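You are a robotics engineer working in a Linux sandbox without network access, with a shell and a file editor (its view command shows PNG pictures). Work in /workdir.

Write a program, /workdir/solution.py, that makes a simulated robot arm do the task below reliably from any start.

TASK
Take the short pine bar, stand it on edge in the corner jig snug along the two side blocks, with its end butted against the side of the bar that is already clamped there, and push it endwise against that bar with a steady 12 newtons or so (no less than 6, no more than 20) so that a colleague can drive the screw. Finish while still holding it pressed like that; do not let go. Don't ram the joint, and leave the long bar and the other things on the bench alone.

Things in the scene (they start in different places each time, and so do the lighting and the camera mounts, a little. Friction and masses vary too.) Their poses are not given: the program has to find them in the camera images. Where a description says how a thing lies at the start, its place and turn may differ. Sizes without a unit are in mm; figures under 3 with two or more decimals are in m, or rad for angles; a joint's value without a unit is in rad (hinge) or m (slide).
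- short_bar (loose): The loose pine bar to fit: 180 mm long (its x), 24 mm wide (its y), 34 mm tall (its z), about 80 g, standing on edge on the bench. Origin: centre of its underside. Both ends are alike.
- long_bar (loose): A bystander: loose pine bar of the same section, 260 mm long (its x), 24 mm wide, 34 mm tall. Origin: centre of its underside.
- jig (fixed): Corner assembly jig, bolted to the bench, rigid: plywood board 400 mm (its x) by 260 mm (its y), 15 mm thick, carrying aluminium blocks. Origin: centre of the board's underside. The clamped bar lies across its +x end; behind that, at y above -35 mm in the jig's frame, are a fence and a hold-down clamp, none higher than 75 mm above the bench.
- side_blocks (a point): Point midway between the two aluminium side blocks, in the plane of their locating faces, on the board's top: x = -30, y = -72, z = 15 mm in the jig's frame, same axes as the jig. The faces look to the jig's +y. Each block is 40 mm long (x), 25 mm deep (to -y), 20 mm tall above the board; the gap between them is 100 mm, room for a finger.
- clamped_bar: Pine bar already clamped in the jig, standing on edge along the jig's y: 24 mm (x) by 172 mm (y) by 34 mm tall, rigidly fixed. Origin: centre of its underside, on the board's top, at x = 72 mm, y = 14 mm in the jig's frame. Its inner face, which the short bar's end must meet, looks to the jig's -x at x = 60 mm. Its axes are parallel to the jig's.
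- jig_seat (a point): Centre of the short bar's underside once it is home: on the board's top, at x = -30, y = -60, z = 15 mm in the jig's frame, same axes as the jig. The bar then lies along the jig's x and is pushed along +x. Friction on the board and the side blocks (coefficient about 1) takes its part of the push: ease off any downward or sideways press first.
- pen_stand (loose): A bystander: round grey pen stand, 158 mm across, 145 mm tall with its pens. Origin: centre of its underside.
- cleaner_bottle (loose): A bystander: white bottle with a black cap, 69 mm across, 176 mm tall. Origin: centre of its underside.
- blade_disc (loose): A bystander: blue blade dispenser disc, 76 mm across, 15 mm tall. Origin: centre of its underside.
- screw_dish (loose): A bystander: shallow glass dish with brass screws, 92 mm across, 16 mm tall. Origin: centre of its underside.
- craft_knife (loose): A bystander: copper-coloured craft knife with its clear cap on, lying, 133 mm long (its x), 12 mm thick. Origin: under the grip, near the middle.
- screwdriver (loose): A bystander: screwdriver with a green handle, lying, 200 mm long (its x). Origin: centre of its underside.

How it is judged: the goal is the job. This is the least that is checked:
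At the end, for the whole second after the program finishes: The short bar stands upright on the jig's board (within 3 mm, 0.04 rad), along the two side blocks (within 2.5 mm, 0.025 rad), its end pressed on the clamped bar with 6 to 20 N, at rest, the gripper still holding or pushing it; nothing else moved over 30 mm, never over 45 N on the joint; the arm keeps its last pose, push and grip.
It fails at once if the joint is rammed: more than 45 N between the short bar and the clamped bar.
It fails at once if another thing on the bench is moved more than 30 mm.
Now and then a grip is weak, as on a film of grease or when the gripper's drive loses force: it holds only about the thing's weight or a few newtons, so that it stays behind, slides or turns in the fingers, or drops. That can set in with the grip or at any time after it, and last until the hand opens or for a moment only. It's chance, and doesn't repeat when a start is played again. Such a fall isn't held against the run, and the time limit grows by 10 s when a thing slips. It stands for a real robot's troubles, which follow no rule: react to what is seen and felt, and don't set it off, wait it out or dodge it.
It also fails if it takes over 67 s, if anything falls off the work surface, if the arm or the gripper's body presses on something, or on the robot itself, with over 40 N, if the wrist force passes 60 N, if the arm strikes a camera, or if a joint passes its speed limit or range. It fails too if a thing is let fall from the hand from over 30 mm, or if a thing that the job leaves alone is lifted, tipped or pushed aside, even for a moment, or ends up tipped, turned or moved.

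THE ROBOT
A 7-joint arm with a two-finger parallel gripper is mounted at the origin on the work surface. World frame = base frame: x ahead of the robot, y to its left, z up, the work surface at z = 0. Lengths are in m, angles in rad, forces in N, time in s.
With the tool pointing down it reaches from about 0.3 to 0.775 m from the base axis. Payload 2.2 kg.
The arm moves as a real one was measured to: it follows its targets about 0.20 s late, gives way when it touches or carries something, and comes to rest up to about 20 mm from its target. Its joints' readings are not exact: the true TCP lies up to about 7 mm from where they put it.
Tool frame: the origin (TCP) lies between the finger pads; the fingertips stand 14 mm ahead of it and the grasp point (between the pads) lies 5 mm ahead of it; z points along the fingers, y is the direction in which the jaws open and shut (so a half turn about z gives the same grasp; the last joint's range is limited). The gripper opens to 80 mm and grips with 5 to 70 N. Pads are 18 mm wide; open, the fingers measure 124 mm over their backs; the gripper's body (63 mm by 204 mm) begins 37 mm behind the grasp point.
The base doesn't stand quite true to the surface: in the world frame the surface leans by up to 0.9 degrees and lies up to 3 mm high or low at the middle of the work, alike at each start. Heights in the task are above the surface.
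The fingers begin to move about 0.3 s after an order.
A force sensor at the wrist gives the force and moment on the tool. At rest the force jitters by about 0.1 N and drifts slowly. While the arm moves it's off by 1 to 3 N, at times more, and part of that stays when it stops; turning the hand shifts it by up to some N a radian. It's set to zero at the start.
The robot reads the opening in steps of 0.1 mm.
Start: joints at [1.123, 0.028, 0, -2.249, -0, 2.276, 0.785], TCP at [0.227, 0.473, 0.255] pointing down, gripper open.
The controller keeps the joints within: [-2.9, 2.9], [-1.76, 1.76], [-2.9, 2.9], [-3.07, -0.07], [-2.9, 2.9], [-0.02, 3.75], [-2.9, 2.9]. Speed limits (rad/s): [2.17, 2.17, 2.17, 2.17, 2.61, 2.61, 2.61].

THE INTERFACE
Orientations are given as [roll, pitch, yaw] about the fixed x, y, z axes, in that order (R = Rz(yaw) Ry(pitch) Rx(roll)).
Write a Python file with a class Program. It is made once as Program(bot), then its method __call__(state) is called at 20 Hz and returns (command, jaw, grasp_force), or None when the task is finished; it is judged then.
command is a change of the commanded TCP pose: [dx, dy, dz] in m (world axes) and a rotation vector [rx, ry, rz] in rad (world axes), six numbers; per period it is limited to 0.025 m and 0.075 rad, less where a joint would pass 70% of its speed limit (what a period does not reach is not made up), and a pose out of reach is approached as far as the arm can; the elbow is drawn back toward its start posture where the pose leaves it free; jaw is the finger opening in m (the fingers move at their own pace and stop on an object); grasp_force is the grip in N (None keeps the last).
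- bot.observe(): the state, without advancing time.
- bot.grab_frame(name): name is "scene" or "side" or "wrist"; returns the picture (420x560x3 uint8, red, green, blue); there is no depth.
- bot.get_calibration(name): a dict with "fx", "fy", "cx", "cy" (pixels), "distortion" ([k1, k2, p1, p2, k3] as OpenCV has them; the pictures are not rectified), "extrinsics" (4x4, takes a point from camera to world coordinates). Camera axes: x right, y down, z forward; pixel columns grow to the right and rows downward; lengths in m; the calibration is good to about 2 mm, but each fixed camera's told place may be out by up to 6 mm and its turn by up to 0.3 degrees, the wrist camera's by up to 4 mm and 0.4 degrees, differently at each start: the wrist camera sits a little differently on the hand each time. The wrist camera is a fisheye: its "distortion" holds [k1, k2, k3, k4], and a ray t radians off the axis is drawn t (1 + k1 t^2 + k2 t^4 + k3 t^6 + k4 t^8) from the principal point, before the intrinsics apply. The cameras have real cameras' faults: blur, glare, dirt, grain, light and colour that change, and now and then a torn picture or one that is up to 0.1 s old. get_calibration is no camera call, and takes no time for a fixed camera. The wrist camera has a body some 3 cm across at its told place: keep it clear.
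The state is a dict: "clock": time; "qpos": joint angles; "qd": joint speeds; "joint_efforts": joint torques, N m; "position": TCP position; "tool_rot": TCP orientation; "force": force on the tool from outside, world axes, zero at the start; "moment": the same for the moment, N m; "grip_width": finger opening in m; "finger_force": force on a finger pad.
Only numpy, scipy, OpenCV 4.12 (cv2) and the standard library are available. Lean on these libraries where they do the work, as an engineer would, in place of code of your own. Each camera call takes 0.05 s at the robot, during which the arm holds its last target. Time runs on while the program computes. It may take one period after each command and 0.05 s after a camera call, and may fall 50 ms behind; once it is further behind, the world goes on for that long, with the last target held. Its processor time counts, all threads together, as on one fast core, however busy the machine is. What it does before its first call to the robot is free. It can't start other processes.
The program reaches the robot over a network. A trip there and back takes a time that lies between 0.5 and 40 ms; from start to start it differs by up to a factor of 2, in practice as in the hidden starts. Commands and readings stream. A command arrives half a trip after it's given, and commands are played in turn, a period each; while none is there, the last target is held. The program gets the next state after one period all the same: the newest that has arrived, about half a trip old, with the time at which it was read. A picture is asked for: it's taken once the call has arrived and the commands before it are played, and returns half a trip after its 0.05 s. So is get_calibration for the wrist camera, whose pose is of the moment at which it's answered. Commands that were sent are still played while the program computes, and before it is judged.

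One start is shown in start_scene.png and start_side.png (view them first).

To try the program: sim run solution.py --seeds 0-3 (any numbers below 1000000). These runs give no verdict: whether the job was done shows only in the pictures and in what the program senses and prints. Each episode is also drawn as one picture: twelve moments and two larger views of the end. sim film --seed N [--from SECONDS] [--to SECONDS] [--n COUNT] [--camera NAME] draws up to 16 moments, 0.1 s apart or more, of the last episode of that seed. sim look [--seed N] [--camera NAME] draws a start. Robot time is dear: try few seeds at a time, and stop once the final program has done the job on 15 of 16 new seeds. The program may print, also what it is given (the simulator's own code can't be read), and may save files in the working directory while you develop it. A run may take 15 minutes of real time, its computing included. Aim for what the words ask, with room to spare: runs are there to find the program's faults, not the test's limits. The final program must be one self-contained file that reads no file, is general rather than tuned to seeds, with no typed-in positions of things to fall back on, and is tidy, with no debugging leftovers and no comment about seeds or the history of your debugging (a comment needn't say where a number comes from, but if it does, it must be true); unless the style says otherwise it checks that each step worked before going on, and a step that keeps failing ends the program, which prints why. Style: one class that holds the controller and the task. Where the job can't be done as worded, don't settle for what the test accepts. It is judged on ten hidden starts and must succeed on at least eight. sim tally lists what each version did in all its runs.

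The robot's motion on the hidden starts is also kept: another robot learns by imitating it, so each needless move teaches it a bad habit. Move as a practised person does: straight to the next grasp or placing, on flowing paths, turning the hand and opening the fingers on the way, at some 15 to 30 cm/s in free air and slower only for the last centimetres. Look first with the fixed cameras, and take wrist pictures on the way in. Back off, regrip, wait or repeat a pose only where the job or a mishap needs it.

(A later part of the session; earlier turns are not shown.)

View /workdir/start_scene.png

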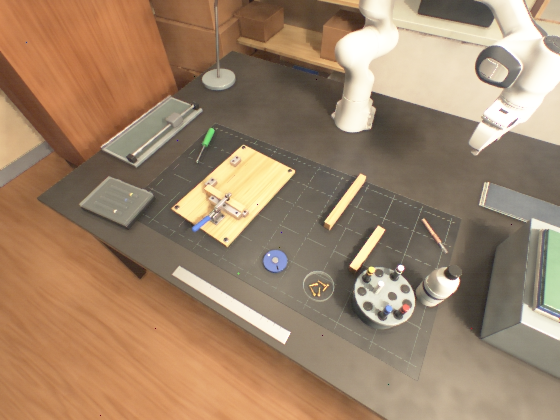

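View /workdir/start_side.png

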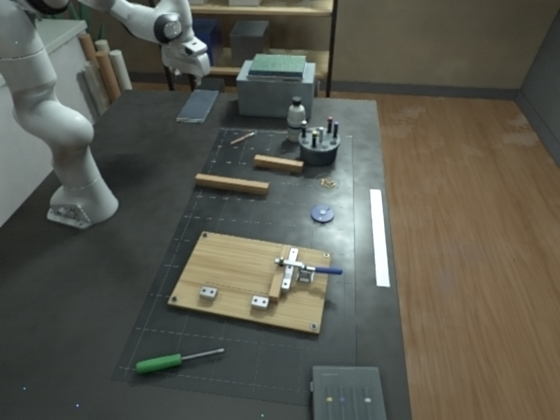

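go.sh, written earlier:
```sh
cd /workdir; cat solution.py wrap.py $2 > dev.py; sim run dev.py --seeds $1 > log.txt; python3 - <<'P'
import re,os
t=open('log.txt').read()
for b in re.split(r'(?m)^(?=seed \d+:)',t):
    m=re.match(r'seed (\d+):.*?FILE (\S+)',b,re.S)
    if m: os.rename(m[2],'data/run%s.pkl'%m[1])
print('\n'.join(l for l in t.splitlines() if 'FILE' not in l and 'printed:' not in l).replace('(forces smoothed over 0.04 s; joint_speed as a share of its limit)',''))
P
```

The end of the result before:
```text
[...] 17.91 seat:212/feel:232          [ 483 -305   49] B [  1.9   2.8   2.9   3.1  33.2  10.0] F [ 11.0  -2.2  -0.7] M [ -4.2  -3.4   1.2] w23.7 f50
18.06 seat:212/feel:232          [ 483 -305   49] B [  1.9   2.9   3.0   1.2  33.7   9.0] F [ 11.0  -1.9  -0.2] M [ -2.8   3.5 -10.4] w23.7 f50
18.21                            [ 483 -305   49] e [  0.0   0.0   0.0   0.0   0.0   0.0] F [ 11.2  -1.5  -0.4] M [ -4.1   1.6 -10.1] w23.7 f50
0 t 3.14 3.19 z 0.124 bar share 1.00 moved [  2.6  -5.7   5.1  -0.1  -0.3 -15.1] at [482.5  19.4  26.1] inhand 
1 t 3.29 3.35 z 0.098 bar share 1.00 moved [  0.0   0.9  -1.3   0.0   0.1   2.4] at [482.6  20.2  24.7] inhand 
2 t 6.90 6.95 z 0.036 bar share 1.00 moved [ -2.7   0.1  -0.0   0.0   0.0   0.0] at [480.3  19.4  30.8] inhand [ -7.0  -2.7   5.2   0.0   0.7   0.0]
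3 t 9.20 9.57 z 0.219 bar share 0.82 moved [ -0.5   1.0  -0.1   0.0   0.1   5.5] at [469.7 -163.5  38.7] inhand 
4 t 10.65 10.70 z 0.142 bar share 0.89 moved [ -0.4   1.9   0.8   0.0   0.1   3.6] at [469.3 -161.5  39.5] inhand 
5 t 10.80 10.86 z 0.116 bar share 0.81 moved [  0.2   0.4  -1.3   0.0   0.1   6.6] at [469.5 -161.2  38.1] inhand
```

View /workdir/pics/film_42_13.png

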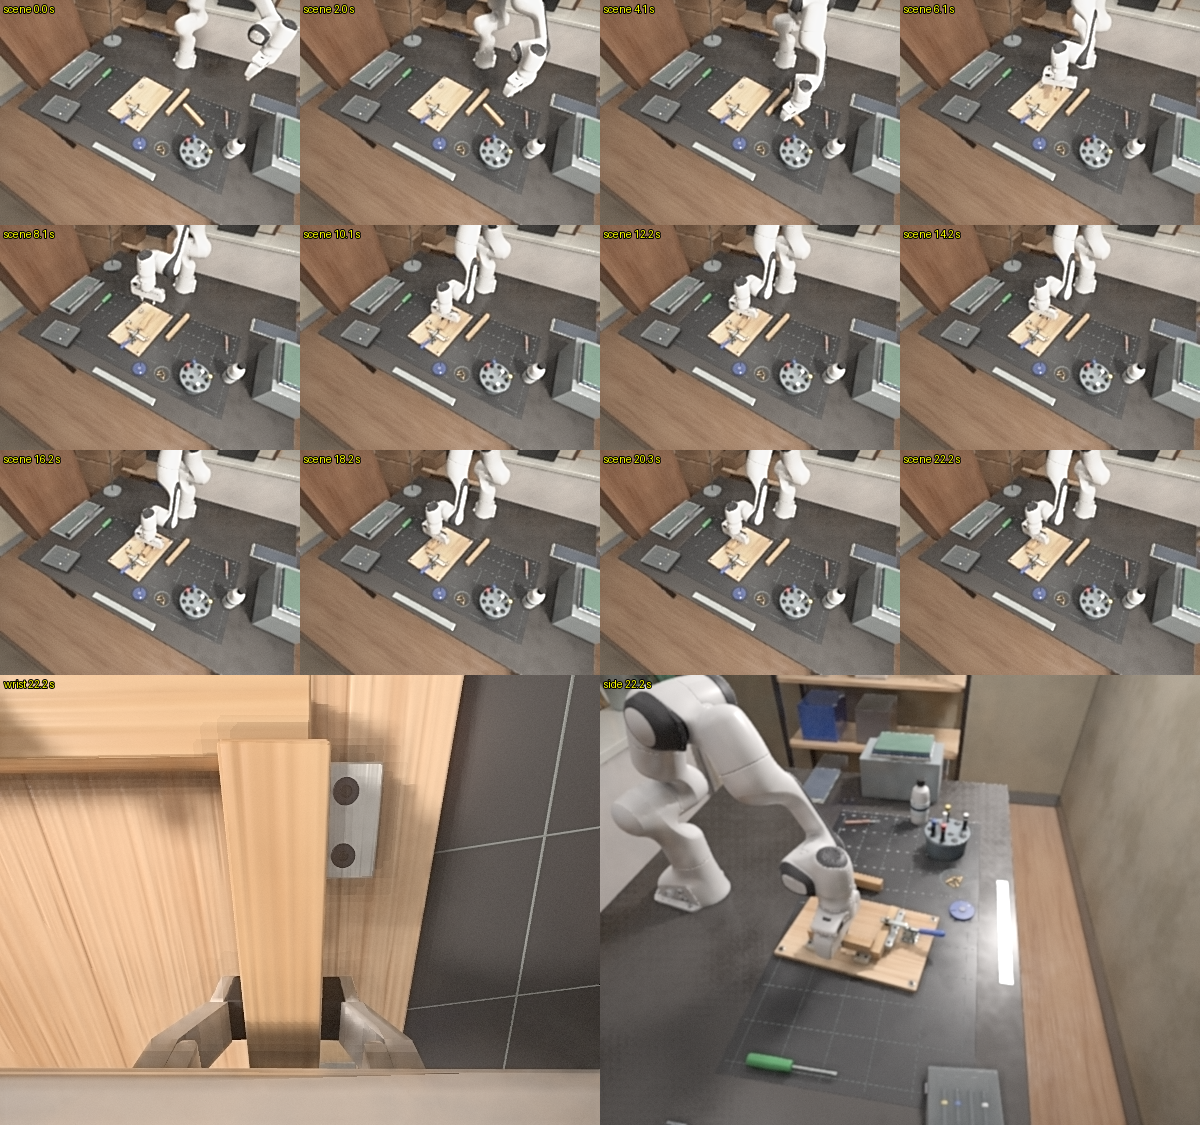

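```bash
cd /workdir && cat -n solution.py | sed -n 1,480p
```

```bash
cd /workdir && cat -n solution.py | sed -n 480,1000p
```

```bash
cd /workdir && cat go.sh wrap.py drop2.py show.py tv.py; sim tally
```

```text
     1	"""Fit the short pine bar into the corner jig and hold it pressed against the clamped bar.
     2	
     3	The fixed cameras find the things and the wrist camera sharpens that on the way in. The bar is
     4	then felt home: down on to the board, across to the side blocks, along to the clamped bar.
     5	Poses are 4x4 matrices; a step is a shift and a rotation vector in world axes.
     6	"""
     7	import itertools
     8	from collections import deque
     9	
    10	import cv2
    11	import numpy as np
    12	from scipy.ndimage import maximum_filter1d, uniform_filter1d
    13	from scipy.spatial.transform import Rotation
    14	
    15	# Shapes are boxes (low corner, high corner) in their own frames; bars are centred on theirs.
    16	BAR_L, BAR_W, BAR_H = 0.180, 0.024, 0.034
    17	SHORT_BAR = [((-0.090, -0.012, -0.017), (0.090, 0.012, 0.017))]
    18	FALLEN_BAR = [((-0.090, -0.017, -0.012), (0.090, 0.017, 0.012))]
    19	LONG_BAR = [((-0.130, -0.012, -0.017), (0.130, 0.012, 0.017))]
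    20	BOARD = ((-0.200, -0.130, 0.0), (0.200, 0.130, 0.015))
    21	BLOCKS = [((-0.120, -0.097, 0.015), (-0.080, -0.072, 0.035)),
    22	          ((0.020, -0.097, 0.015), (0.060, -0.072, 0.035))]
    23	CLAMPED_BAR = ((0.060, -0.072, 0.015), (0.084, 0.100, 0.049))
    24	CLAMP = ((0.084, -0.035, 0.015), (0.200, 0.100, 0.075))
    25	JIG = [BOARD, *BLOCKS, CLAMPED_BAR]
    26	STAND_R, STAND_RIM, STAND_H = 0.079, 0.075, 0.145
    27	BOTTLE_R, BOTTLE_H = 0.0345, 0.176
    28	
    29	# The overhead map covers the bench within the arm's reach.
    30	CELL = 0.004
    31	MAP_X = np.arange(0.12, 0.92, CELL)
    32	MAP_Y = np.arange(-0.64, 0.68, CELL)
    33	
    34	# The hand, in the tool frame.
    35	HAND_BODY = ((-0.032, -0.102, -0.130), (0.032, 0.102, -0.032))
    36	PALM = ((-0.032, -0.102, -0.060), (0.032, 0.102, -0.044))
    37	HAND_CAMERA = ((0.032, -0.012, -0.110), (0.090, 0.028, -0.062))
    38	FINGER_TIP = 0.014
    39	SENSOR = (0, 0, -0.206)
    40	PICTURE_AGE = 0.05
    41	
    42	# The arm: link table (a, d, alpha), then its springs, joint friction and lag.
    43	LINKS = [(0, 0.333, 0), (0, 0, -np.pi / 2), (0, 0.316, np.pi / 2), (0.0825, 0, np.pi / 2),
    44	         (-0.0825, 0.384, -np.pi / 2), (0, 0, np.pi / 2), (0.088, 0, np.pi / 2)]
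    45	TOOL_SPRINGS = np.diag([340.0, 340, 340, 9, 9, 9])
    46	JOINT_SPRINGS = np.diag([42.0, 38, 47, 24, 38, 27, 13])
    47	JOINT_FRICTION = np.array([0.6, 0.9, 0.45, 0.7, 0.4, 0.5, 0.28])
    48	LAG = 0.115
    49	PERIOD = 0.05
    50	
    51	SPEED, TURN_RATE, ACCELERATION = 0.28, 1.2, 0.6
    52	OPENING, GRIP = 0.050, 50.0
    53	GRASP_OFFSET = 0.005
    54	PUSH = 12.5
    55	# The surface's height and lean as the arm's readings have them, measured by touch and wrist camera.
    56	SURFACE = np.array([0, 0, 0.004, -0.021, 0.006, 0])
    57	SEAT = np.array([-0.030, -0.060, 0.015 + BAR_H / 2])
    58	ATTEMPTS = 5
    59	
    60	
    61	class Mishap(Exception):
    62	    """A step did not work; the bar has to be taken afresh."""
    63	
    64	
    65	class Failure(Exception):
    66	    """The job cannot go on."""
    67	
    68	
    69	class Program:
    70	    def __init__(self, bot):
    71	        self.board_templates = self.templates(BOARD, 0.006, 0.022, 30)
    72	        self.long_templates = self.templates(LONG_BAR[0], 0.008, 0.020, 48)
    73	        self.short_templates = self.templates(SHORT_BAR[0], 0.008, 0.020, 36)
    74	        self.bot = bot
    75	        self.history = deque(maxlen=12)
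    76	        self.read(bot.observe())
    77	        self.reference = self.commanded = self.aimed = self.hand
    78	        self.expected = [self.hand, self.hand]
    79	        self.trim = np.zeros(6)
    80	        self.friction = np.zeros(7)
    81	        self.zero = np.zeros(6)
    82	        self.load = np.zeros(3)
    83	        self.servo_clock = self.state["clock"]
    84	        self.jaw = self.state["grip_width"]
    85	        self.held = None
    86	        self.jaw_centre = 0.0
    87	        self.shape = SHORT_BAR
    88	        self.jig_seen = self.bar_seen = False
    89	        self.steps = self.job()
    90	
    91	    def __call__(self, state):
    92	        self.read(state)
    93	        try:
    94	            return next(self.steps), self.jaw, GRIP
    95	        except StopIteration:
    96	            return None
    97	        except Failure as failure:
    98	            print(f"Stopped: {failure}")
    99	            return None
   100	
   101	    # ---------------------------------------------------------------------- task
   102	
   103	    def job(self):
   104	        self.survey()
   105	        steps = [self.pick, self.carry, self.seat]
   106	        for _ in range(ATTEMPTS):
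   107	            try:
   108	                for step in steps:
   109	                    yield from step()
   110	                return
   111	            except Mishap as mishap:
   112	                print(f"At {self.state['clock']:.1f} s: {mishap}.")
   113	                steps = self.way_on()
   114	        raise Failure(f"the bar is not home after {ATTEMPTS} attempts")
   115	
   116	    def way_on(self):
   117	        """The steps that are left after a mishap."""
   118	        if self.held is None or not self.holding():
   119	            return [self.find_again, self.pick, self.carry, self.seat]
   120	        if self.by_seat():
   121	            return [self.ease_off, self.regrip_by_seat, self.seat]
   122	        if self.just_lifted():
   123	            return [self.put_back, self.carry, self.seat]
   124	        return [self.carry, self.seat]
   125	
   126	    def survey(self):
   127	        """Find everything with the fixed cameras."""
   128	        self.wrist_lens = self.bot.get_calibration("wrist")
   129	        self.wrist_mount = np.linalg.inv(self.hand) @ self.wrist_lens["extrinsics"]
   130	        for _ in range(3):
   131	            views = self.fixed_views()
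   132	            jig, jig_share = self.find_jig(views)
   133	            wood = self.wood_map(views[0], 0.7 * BAR_H) * (1 - self.map_footprint(BOARD, jig, 0.008))
   134	            self.long_bar, long_share = self.find_bar(views, wood, LONG_BAR, self.long_templates)
   135	            wood *= 1 - self.map_footprint(LONG_BAR[0], self.long_bar, 0.012)
   136	            bar, bar_share = self.find_bar(views, wood, SHORT_BAR, self.short_templates)
   137	            if min(jig_share, long_share, bar_share) > 0.45:
   138	                self.first_views, self.first_jig = views, jig
   139	                self.jig, self.bar = self.nudged(jig, SURFACE), self.nudged(bar, SURFACE)
   140	                self.tall_things = self.find_tall_things(views[0])
   141	                return
   142	        raise Failure("the fixed cameras do not show the jig and both bars")
   143	
   144	    def pick(self):
   145	        """Go to the bar, looking at it on the way down, and grip it."""
   146	        self.jaw = OPENING
   147	        self.bar, offset, route = self.plan_pick()
   148	        sightings = []
   149	
   150	        def look(last):
   151	            spans = (0.012, 0.005, 0.004, 0, 0, 0.025) if self.bar_seen else (0.020, 0.018, 0.012, 0, 0, 0.08)
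   152	            bar, share = self.fit(self.wrist_view()[0], self.shape, self.bar, self.free(*spans, self.bar), 0.012)
   153	            if share > 0.6:
   154	                sightings.append(bar)
   155	                # On the way down, a stale picture makes the bar seem lower than it is.
   156	                self.bar = [T for T in sightings if T[2, 3] > sightings[0][2, 3] - 0.003][-1]
   157	            if last and not (sightings or self.bar_seen):
   158	                raise Mishap("the wrist camera does not show the bar where it was expected")
   159	            return self.grasp(offset)
   160	
   161	        yield from self.follow(route, look, (0.105, 0.078))
   162	        yield from self.close()
   163	        if self.holding(BAR_H):
   164	            yield from self.stand_up()
   165	        self.take_hold()
   166	
   167	    def carry(self):
   168	        """Bring the bar to just above the board, looking at the jig on the way down."""
   169	        route = self.plan_carry()
   170	        heights = [h for h in (0.100, 0.054) if h < route[:, 2, 3].max() - route[-1, 2, 3]]
   171	
   172	        def look(last):
   173	            self.see_jig(*self.wrist_view(), from_above=not last)
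   174	            if last and not self.jig_seen:
   175	                raise Mishap("the wrist camera does not show the jig where it was expected")
   176	            return self.over_seat()
   177	
   178	        start = self.hand[2, 3]
   179	        to_measure = (np.abs((np.linalg.inv(self.jig) @ self.hand)[:2, 3]) > BOARD[1][:2]).any()
   180	        for command in self.follow(route, look, heights, end_speed=0.03):
   181	            yield command
   182	            if not self.holding():
   183	                raise Mishap("the bar has slipped out of the hand")
   184	            if self.grip_weak() and self.just_lifted() and not self.by_seat():
   185	                raise Mishap("the grip is weak")
   186	            if to_measure and self.hand[2, 3] > start + 0.004:
   187	                self.see_held()
   188	                to_measure = False
   189	            wrenches = self.wrenches(8)
   190	            self.zero = np.median(wrenches[:-2], axis=0)
   191	            descending = self.reference[2, 3] < self.hand[2, 3] - 0.002
   192	            if descending and self.by_seat(0.060) and wrenches[-2:, 2].min() - self.zero[2] > 3.5:
   193	                self.anchor()
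   194	                return
   195	
   196	    def seat(self):
   197	        """Feel the bar home and press it on the clamped bar."""
   198	        calm = deque(maxlen=8)
   199	
   200	        def stands(force, moment):
   201	            return -force[2] > 3.5 and abs(moment[1]) < 0.06 * -force[2]
   202	
   203	        def lies_along(force, moment):
   204	            return -force[1] > 4.5 and abs(moment[2]) < 0.045 * -force[1] and self.travel()[1] < 0.0005
   205	
   206	        def pressed(force, _):
   207	            calm.append(abs(force[0] - PUSH) < 1.5 and np.abs(force[1:]).sum() < 4.5 and self.travel().max() < 0.0005)
   208	            return sum(calm) == calm.maxlen
   209	
   210	        yield from self.feel(stands, "the bar does not come to stand on the board", z=-5.5, pitch=True)
   211	        yield from self.feel(lies_along, "the bar does not come to lie along the blocks", y=-7.0, z=-1.5, yaw=True)
   212	        yield from self.feel(pressed, "the push does not become steady", x=PUSH, y=-1.5, z=-1.5)
   213	        if self.off_seat()[0] < -0.009 or self.off_seat()[1] > 0.009:
   214	            raise Mishap("the bar has stopped short of the corner")
   215	        print(f"The bar is home, pressed with {self.contact()[0, 0]:.1f} N.")
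   216	
   217	    def feel(self, done, failure, **wanted):
   218	        """Press as wanted until done(force, moment) holds."""
   219	        for _ in range(round(6 / PERIOD)):
   220	            along, aside, up = self.off_seat()
   221	            if not self.holding():
   222	                raise Mishap("the bar has slipped out of the hand")
   223	            if along > 0.012 or up < -0.012:
   224	                raise Mishap("the bar slides in the fingers")
   225	            if aside < -0.010:
   226	                raise Mishap("the bar has not met the side blocks")
   227	            if self.grip_weak() and ("y" in wanted or up < 0):
   228	                raise Mishap("the grip is weak")
   229	            if done(*self.contact()):
   230	                self.anchor()
   231	                return
   232	            yield self.press(**wanted)
   233	        raise Mishap(failure)
   234	
   235	    def close(self):
   236	        """Close the fingers once the hand has arrived."""
   237	        yield from self.wait(lambda: self.arrived(0.004), 1.0)
   238	        self.jaw = 0.0
   239	
   240	        def stopped():
   241	            widths = [state["grip_width"] for state, _ in list(self.history)[-2:]]
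   242	            return self.state["finger_force"] > 1 and np.ptp(widths) < 0.0007 or widths[-1] < 0.015
   243	
   244	        yield from self.wait(stopped, 1.5)
   245	
   246	    def release(self):
   247	        """Open the fingers until they are clear of the bar."""
   248	        width, self.jaw, self.held = self.state["grip_width"], OPENING, None
   249	        yield from self.wait(lambda: self.state["grip_width"] > width + 0.004, 1.5)
   250	
   251	    def take_hold(self):
   252	        """Note how the bar lies between the closed fingers, which centre and square it."""
   253	        if not self.holding():
   254	            raise Mishap("the fingers did not close on the bar")
   255	        self.shape, self.taken_at = SHORT_BAR, self.reference
   256	        held = np.linalg.inv(self.hand) @ self.bar
   257	        self.held = self.pose((held[0, 3], self.jaw_centre, held[2, 3]), roll=np.pi, pitch=-np.arcsin(held[2, 0]))
   258	
   259	    # ------------------------------------------------------------------ recovery
   260	
   261	    def put_back(self):
   262	        """Set the bar down where it stood and take a new hold."""
   263	        yield from self.follow(self.route([], self.reference, self.taken_at), speed=0.1)
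   264	        yield from self.release()
   265	        yield from self.close()
   266	        self.take_hold()
   267	
   268	    def ease_off(self):
   269	        """Take the force off the bar."""
   270	        for _ in range(round(1.5 / PERIOD)):
   271	            if np.linalg.norm(self.contact()[0]) < 1.5:
   272	                break
   273	            yield self.press(x=0, y=0, z=0)
   274	        self.anchor()
   275	        self.load[:] = 0
   276	
   277	    def regrip_by_seat(self):
   278	        """Take a new hold on the bar where it stands in the jig."""
   279	        along, aside, _ = self.off_seat()
   280	        turn = self.yaw_of(np.linalg.inv(self.jig) @ self.hand)
   281	        self.bar = self.jig @ self.pose(SEAT + (min(along, 0), max(aside, 0), 0), yaw=turn)
   282	        yield from self.release()
   283	        yield from self.follow(self.route([], self.reference, self.grasp(GRASP_OFFSET)), speed=0.1)
   284	        self.zero = np.median(self.wrenches(4), axis=0)
   285	        yield from self.close()
   286	        self.take_hold()
   287	
   288	    def find_again(self):
   289	        """Raise the hand out of the cameras' way and look for the bar below it."""
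   290	        self.jaw, self.held = OPENING, None
   291	        self.load[:] = 0
   292	        near = self.hand[:2, 3]
   293	        height = max(self.reference[2, 3], 0.22)
   294	        above = self.pose((*self.reference[:2, 3], height), roll=np.pi, yaw=self.yaw_of(self.reference))
   295	        yield from self.follow(self.route([], self.reference, above))
   296	        yield from self.wait(lambda: self.travel().max() < 0.003, 1.0)
   297	        views = self.fixed_views()
   298	        wrist, hand = self.wrist_view()
   299	        if np.linalg.norm(near - self.jig[:2, 3]) < 0.2:
   300	            self.see_jig(wrist, hand, from_above=True)
   301	        self.bar, self.shape, share = self.find_dropped_bar(views, wrist, near)
   302	        self.bar_seen = share > 0.65
   303	
   304	    def stand_up(self):
   305	        """Roll a bar that lies on its side on to its edge: press on its rim with one fingertip and draw it over."""
   306	        lying = self.hand @ self.pose((np.linalg.inv(self.hand) @ self.bar)[:3, 3] * (1, 0, 0), roll=np.pi)
   307	        lying[2, 3] = self.bar[2, 3] - self.shape[0][1][2] + BAR_W / 2
   308	
   309	        def fingertip(side, beyond, up):
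   310	            """Hand pose with that finger's inner edge beyond and above the bottom edge that the bar rolls on."""
   311	            place = (0, side * (BAR_H / 2 + beyond - OPENING / 2), up - BAR_W / 2 + FINGER_TIP)
   312	            return lying @ self.pose(place, roll=np.pi)
   313	
   314	        points = self.undersides(self.fingers(OPENING), 1)
   315	        side = max((1, -1), key=lambda side: self.clearance(
   316	            np.array([fingertip(side, beyond, 0.010) for beyond in (0.015, 0.035)]), points, JIG[1:]).min())
   317	        yield from self.release()
   318	        over = fingertip(side, -0.011, BAR_W + 0.005)
   319	        yield from self.follow(self.route([self.reference[:3, 3] + (0, 0, 0.026)], self.reference, over), speed=0.05)
   320	        yield from self.wait(lambda: self.arrived(0.0015) and self.travel().max() < 0.001, 1.5)
   321	        self.zero = np.median(self.wrenches(4), axis=0)
   322	        while self.contact()[0, 2] > -2.5:
   323	            if self.hand[2, 3] < over[2, 3] - 0.016:
   324	                raise Mishap("the fingertip has missed the fallen bar")
   325	            yield self.press(z=-4.5)
   326	        self.anchor()
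   327	        self.load[:] = 0
   328	        lying[2, 3] += self.hand[2, 3] - fingertip(side, -0.011, BAR_W)[2, 3]
   329	        # The arc runs inside that of the spot pressed on, which keeps the pressure up.
   330	        arc = [fingertip(side, *point)[:3, 3] for point in ((0.0, 0.024), (0.009, 0.021), (0.016, 0.017))]
   331	        yield from self.follow(self.route(arc, self.reference, fingertip(side, 0.036, 0.017)), speed=0.03)
   332	        self.shape, self.bar = SHORT_BAR, lying @ self.pose((0, side * (BAR_H + BAR_W) / 2, (BAR_H - BAR_W) / 2))
   333	        yield from self.follow(self.route([], self.reference, self.grasp(GRASP_OFFSET)), speed=0.04)
   334	        yield from self.close()
   335	
   336	    # ------------------------------------------------------------ where things are
   337	
   338	    def grasp(self, offset):
   339	        """Hand pose that takes the bar across its width, offset from its middle, fingertips 8 mm off its base."""
   340	        return self.bar @ self.pose((offset, 0, self.shape[0][0][2] + 0.008 + FINGER_TIP), roll=np.pi)
   341	
   342	    def over_seat(self):
   343	        """Hand pose that holds the bar short of the clamped bar, off the blocks and above the board."""
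   344	        margins = (-0.007, 0.007, 0.007) if self.jig_seen else (-0.012, 0.004, 0.007)
   345	        return self.jig @ self.pose(SEAT + margins) @ np.linalg.inv(self.held)
   346	
   347	    def off_seat(self):
   348	        """How far the held bar is from home, along the jig's axes."""
   349	        return (np.linalg.inv(self.jig) @ self.hand @ self.held)[:3, 3] - SEAT
   350	
   351	    def by_seat(self, height=0.016):
   352	        along, aside, up = self.off_seat()
   353	        return abs(along) < 0.03 and abs(aside) < 0.02 and up < height
   354	
   355	    def arrived(self, tolerance):
   356	        return np.linalg.norm(self.between(self.hand, self.reference)[:2]) < tolerance
   357	
   358	    def just_lifted(self):
   359	        return np.linalg.norm(self.between(self.taken_at, self.hand)[:3]) < 0.025
   360	
   361	    def holding(self, width=BAR_W):
   362	        return abs(self.state["grip_width"] - width) < 0.004
   363	
   364	    def grip_weak(self):
   365	        return all(state["finger_force"] < 0.3 * GRIP for state, _ in list(self.history)[-2:])
   366	
   367	    # ------------------------------------------------------------------ planning
   368	
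   369	    def route(self, corners, start, goal, turn=(0.0, 0.0)):
   370	        """Poses along a line with rounded corners; the hand turns between turn[0] and turn[1] from its ends."""
   371	        points = np.array([start[:3, 3], *corners, goal[:3, 3]])
   372	        line = [points[:1]]
   373	        u = np.linspace(0, 1, 24)[:, None]
   374	        for a, b, c in zip(points, points[1:], points[2:]):
   375	            enter, leave = (b + (p - b) * min(0.5, 0.12 / (np.linalg.norm(p - b) + 1e-9)) for p in (a, c))
   376	            line.append((1 - u) ** 2 * enter + 2 * u * (1 - u) * b + u ** 2 * leave)
   377	        line = np.vstack([*line, points[-1:]])
   378	        run = np.r_[0, np.cumsum(np.linalg.norm(np.diff(line, axis=0), axis=1))]
   379	        s = np.linspace(0, run[-1], max(int(run[-1] / 0.004), 20))
   380	        first, last = min(turn[0], 0.3 * s[-1]), max(s[-1] - turn[1], 0.7 * s[-1])
   381	        share = np.clip((s - first) / (last - first), 0, 1)
   382	        share = (share + share ** 2 * (3 - 2 * share)) / 2
   383	        poses = np.tile(np.eye(4), (len(s), 1, 1))
   384	        poses[:, :3, 3] = np.array([np.interp(s, run, c) for c in line.T]).T
   385	        poses[:, :3, :3] = Rotation.from_rotvec(share[:, None] * self.between(start, goal)[3:]).as_matrix() @ start[:3, :3]
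   386	        return poses
   387	
   388	    @staticmethod
   389	    def fingers(width):
   390	        """Boxes round the two fingers, at that opening."""
   391	        return [((-0.011, y, -0.046), (0.011, y + back, reach))
   392	                for back, reach in ((0.012, FINGER_TIP), (0.022, 0.002), (0.034, -0.016)) for y in (width / 2 + 0.001, -width / 2 - 0.001 - back)]
   393	
   394	    @staticmethod
   395	    def undersides(boxes, side):
   396	        """Points over the boxes' low (0) or high (1) faces."""
   397	        return np.array([(x, y, box[side][2]) for box in boxes
   398	                         for x, y in itertools.product(*(np.linspace(a, b, int((b - a) / 0.03) + 2)
   399	                                                         for a, b in zip(box[0][:2], box[1][:2])))])
   400	
   401	    def clearance(self, poses, points, jig_parts=()):
   402	        """For each hand pose, the least distance from points in the tool frame to what is to be left alone."""
   403	        world = points @ poses[:, :3, :3].transpose(0, 2, 1) + poses[:, None, :3, 3]
   404	        gaps = [np.hypot(np.maximum(np.linalg.norm(world[..., :2] - centre, axis=-1) - radius, 0),
   405	                         np.maximum(world[..., 2] - height, 0)) for centre, radius, height in self.tall_things]
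   406	        for frame, (lo, hi) in [(self.long_bar, LONG_BAR[0])] + [(self.jig, box) for box in (CLAMP, *jig_parts)]:
   407	            local = self.apply(np.linalg.inv(frame), world)
   408	            gaps.append(np.linalg.norm(local - np.clip(local, lo, hi), axis=-1))
   409	        return np.min(gaps, axis=(0, 2))
   410	
   411	    def plan_pick(self):
   412	        """The bar's pose (either end ahead), the grasp's offset and the way there: little turning, no grazing."""
   413	        points = self.undersides([HAND_BODY, HAND_CAMERA, *self.fingers(OPENING)], 1)
   414	        options = []
   415	        for flip, shift, height in itertools.product((0, np.pi), (0, -0.012, 0.015), (0.14, 0.20)):
   416	            bar = self.bar @ self.pose(yaw=flip)
   417	            goal = bar @ np.linalg.inv(self.bar) @ self.grasp(GRASP_OFFSET + shift)
   418	            route = self.route([goal[:3, 3] + (0, 0, height)], self.reference, goal, (0.0, 0.11))
   419	            turn = self.between(self.reference, goal)[5]
   420	            swing = np.arctan2(goal[1, 3], goal[0, 3]) - np.arctan2(self.hand[1, 3], self.hand[0, 3])
   421	            last_joint = self.state["qpos"][6] + swing - turn
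   422	            cost = (abs(turn) + 1.3 * abs(self.yaw_of(self.hand) + turn - self.yaw_of(self.jig))
   423	                    + 60 * abs(shift) + 5 * height + 100 * (abs(last_joint) > 2.7)
   424	                    + 400 * max(0.018 - self.clearance(route[::-3], points, JIG[1:]).min(), 0))
   425	            options.append((cost, bar, GRASP_OFFSET + shift, route))
   426	        return min(options, key=lambda option: option[0])[1:]
   427	
   428	    def plan_carry(self):
   429	        """The way to the seat: a low hop if the bar stands free on the board, else the lowest arch that is clear."""
   430	        points = np.vstack([self.undersides([HAND_BODY, HAND_CAMERA, *self.fingers(BAR_W)], 1),
   431	                            self.apply(self.held, self.undersides(SHORT_BAR, 0))])
   432	        start, goal = self.reference, self.over_seat()
   433	
   434	        def arch(height):
   435	            return self.route([(*start[:2, 3], height), (*goal[:2, 3], height)], start, goal, (0.04, 0.07))
   436	
   437	        if self.jig_seen and abs(self.off_seat()[2]) < 0.007:
   438	            route = arch(goal[2, 3] + 0.012)
   439	            if self.clearance(route, points, JIG[1:]).min() > 0.003:
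   440	                return route
   441	        for height in (0.155, 0.190, 0.225, 0.260):
   442	            route = arch(height)
   443	            gaps = self.clearance(route[::2], points)
   444	            if gaps.min() > min(0.020, gaps[0] - 0.003):
   445	                break
   446	        return route
   447	
   448	    # ---------------------------------------------------------------- controller
   449	
   450	    def read(self, state):
   451	        self.state = state
   452	        self.hand = self.pose(state["position"], *state["tool_rot"])
   453	        self.history.append((state, self.hand))
   454	
   455	    def wrenches(self, count):
   456	        return np.array([np.r_[state["force"], state["moment"]] for state, _ in list(self.history)[-count:]])
   457	
   458	    def contact(self):
   459	        """Force that the hand exerts, and moment about the middle of the held bar, in the jig's axes."""
   460	        force, moment = (self.zero - self.wrenches(2).mean(axis=0)).reshape(2, 3)
   461	        lever = self.hand[:3, :3] @ ((np.zeros(3) if self.held is None else self.held[:3, 3]) - SENSOR)
   462	        return np.array([force, moment - np.cross(lever, force)]) @ self.jig[:3, :3]
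   463	
   464	    def travel(self):
   465	        """How far the hand has moved in the last three periods, along the jig's axes."""
   466	        return np.abs((self.hand - self.history[-4][1])[:3, 3] @ self.jig[:3, :3])
   467	
   468	    def joints(self):
   469	        """The joints' axes and origins."""
   470	        T, columns = np.eye(4), []
   471	        for (a, d, alpha), q in zip(LINKS, self.state["qpos"]):
   472	            ca, sa, c, s = np.cos(alpha), np.sin(alpha), np.cos(q), np.sin(q)
   473	            T = T @ [[c, -s, 0, a], [s * ca, c * ca, -sa, -d * sa], [s * sa, c * sa, ca, d * ca], [0, 0, 0, 1]]
   474	            columns.append(T[:3, 2:])
   475	        return np.array(columns).transpose(2, 0, 1)
   476	
   477	    def servo(self, tracked=np.eye(6)):
   478	        """The command that keeps the hand on the reference, along the directions that tracked projects on to.
   479	
   480	        An integrator takes out the arm's sag; the give of its wrist under load and the friction of
```

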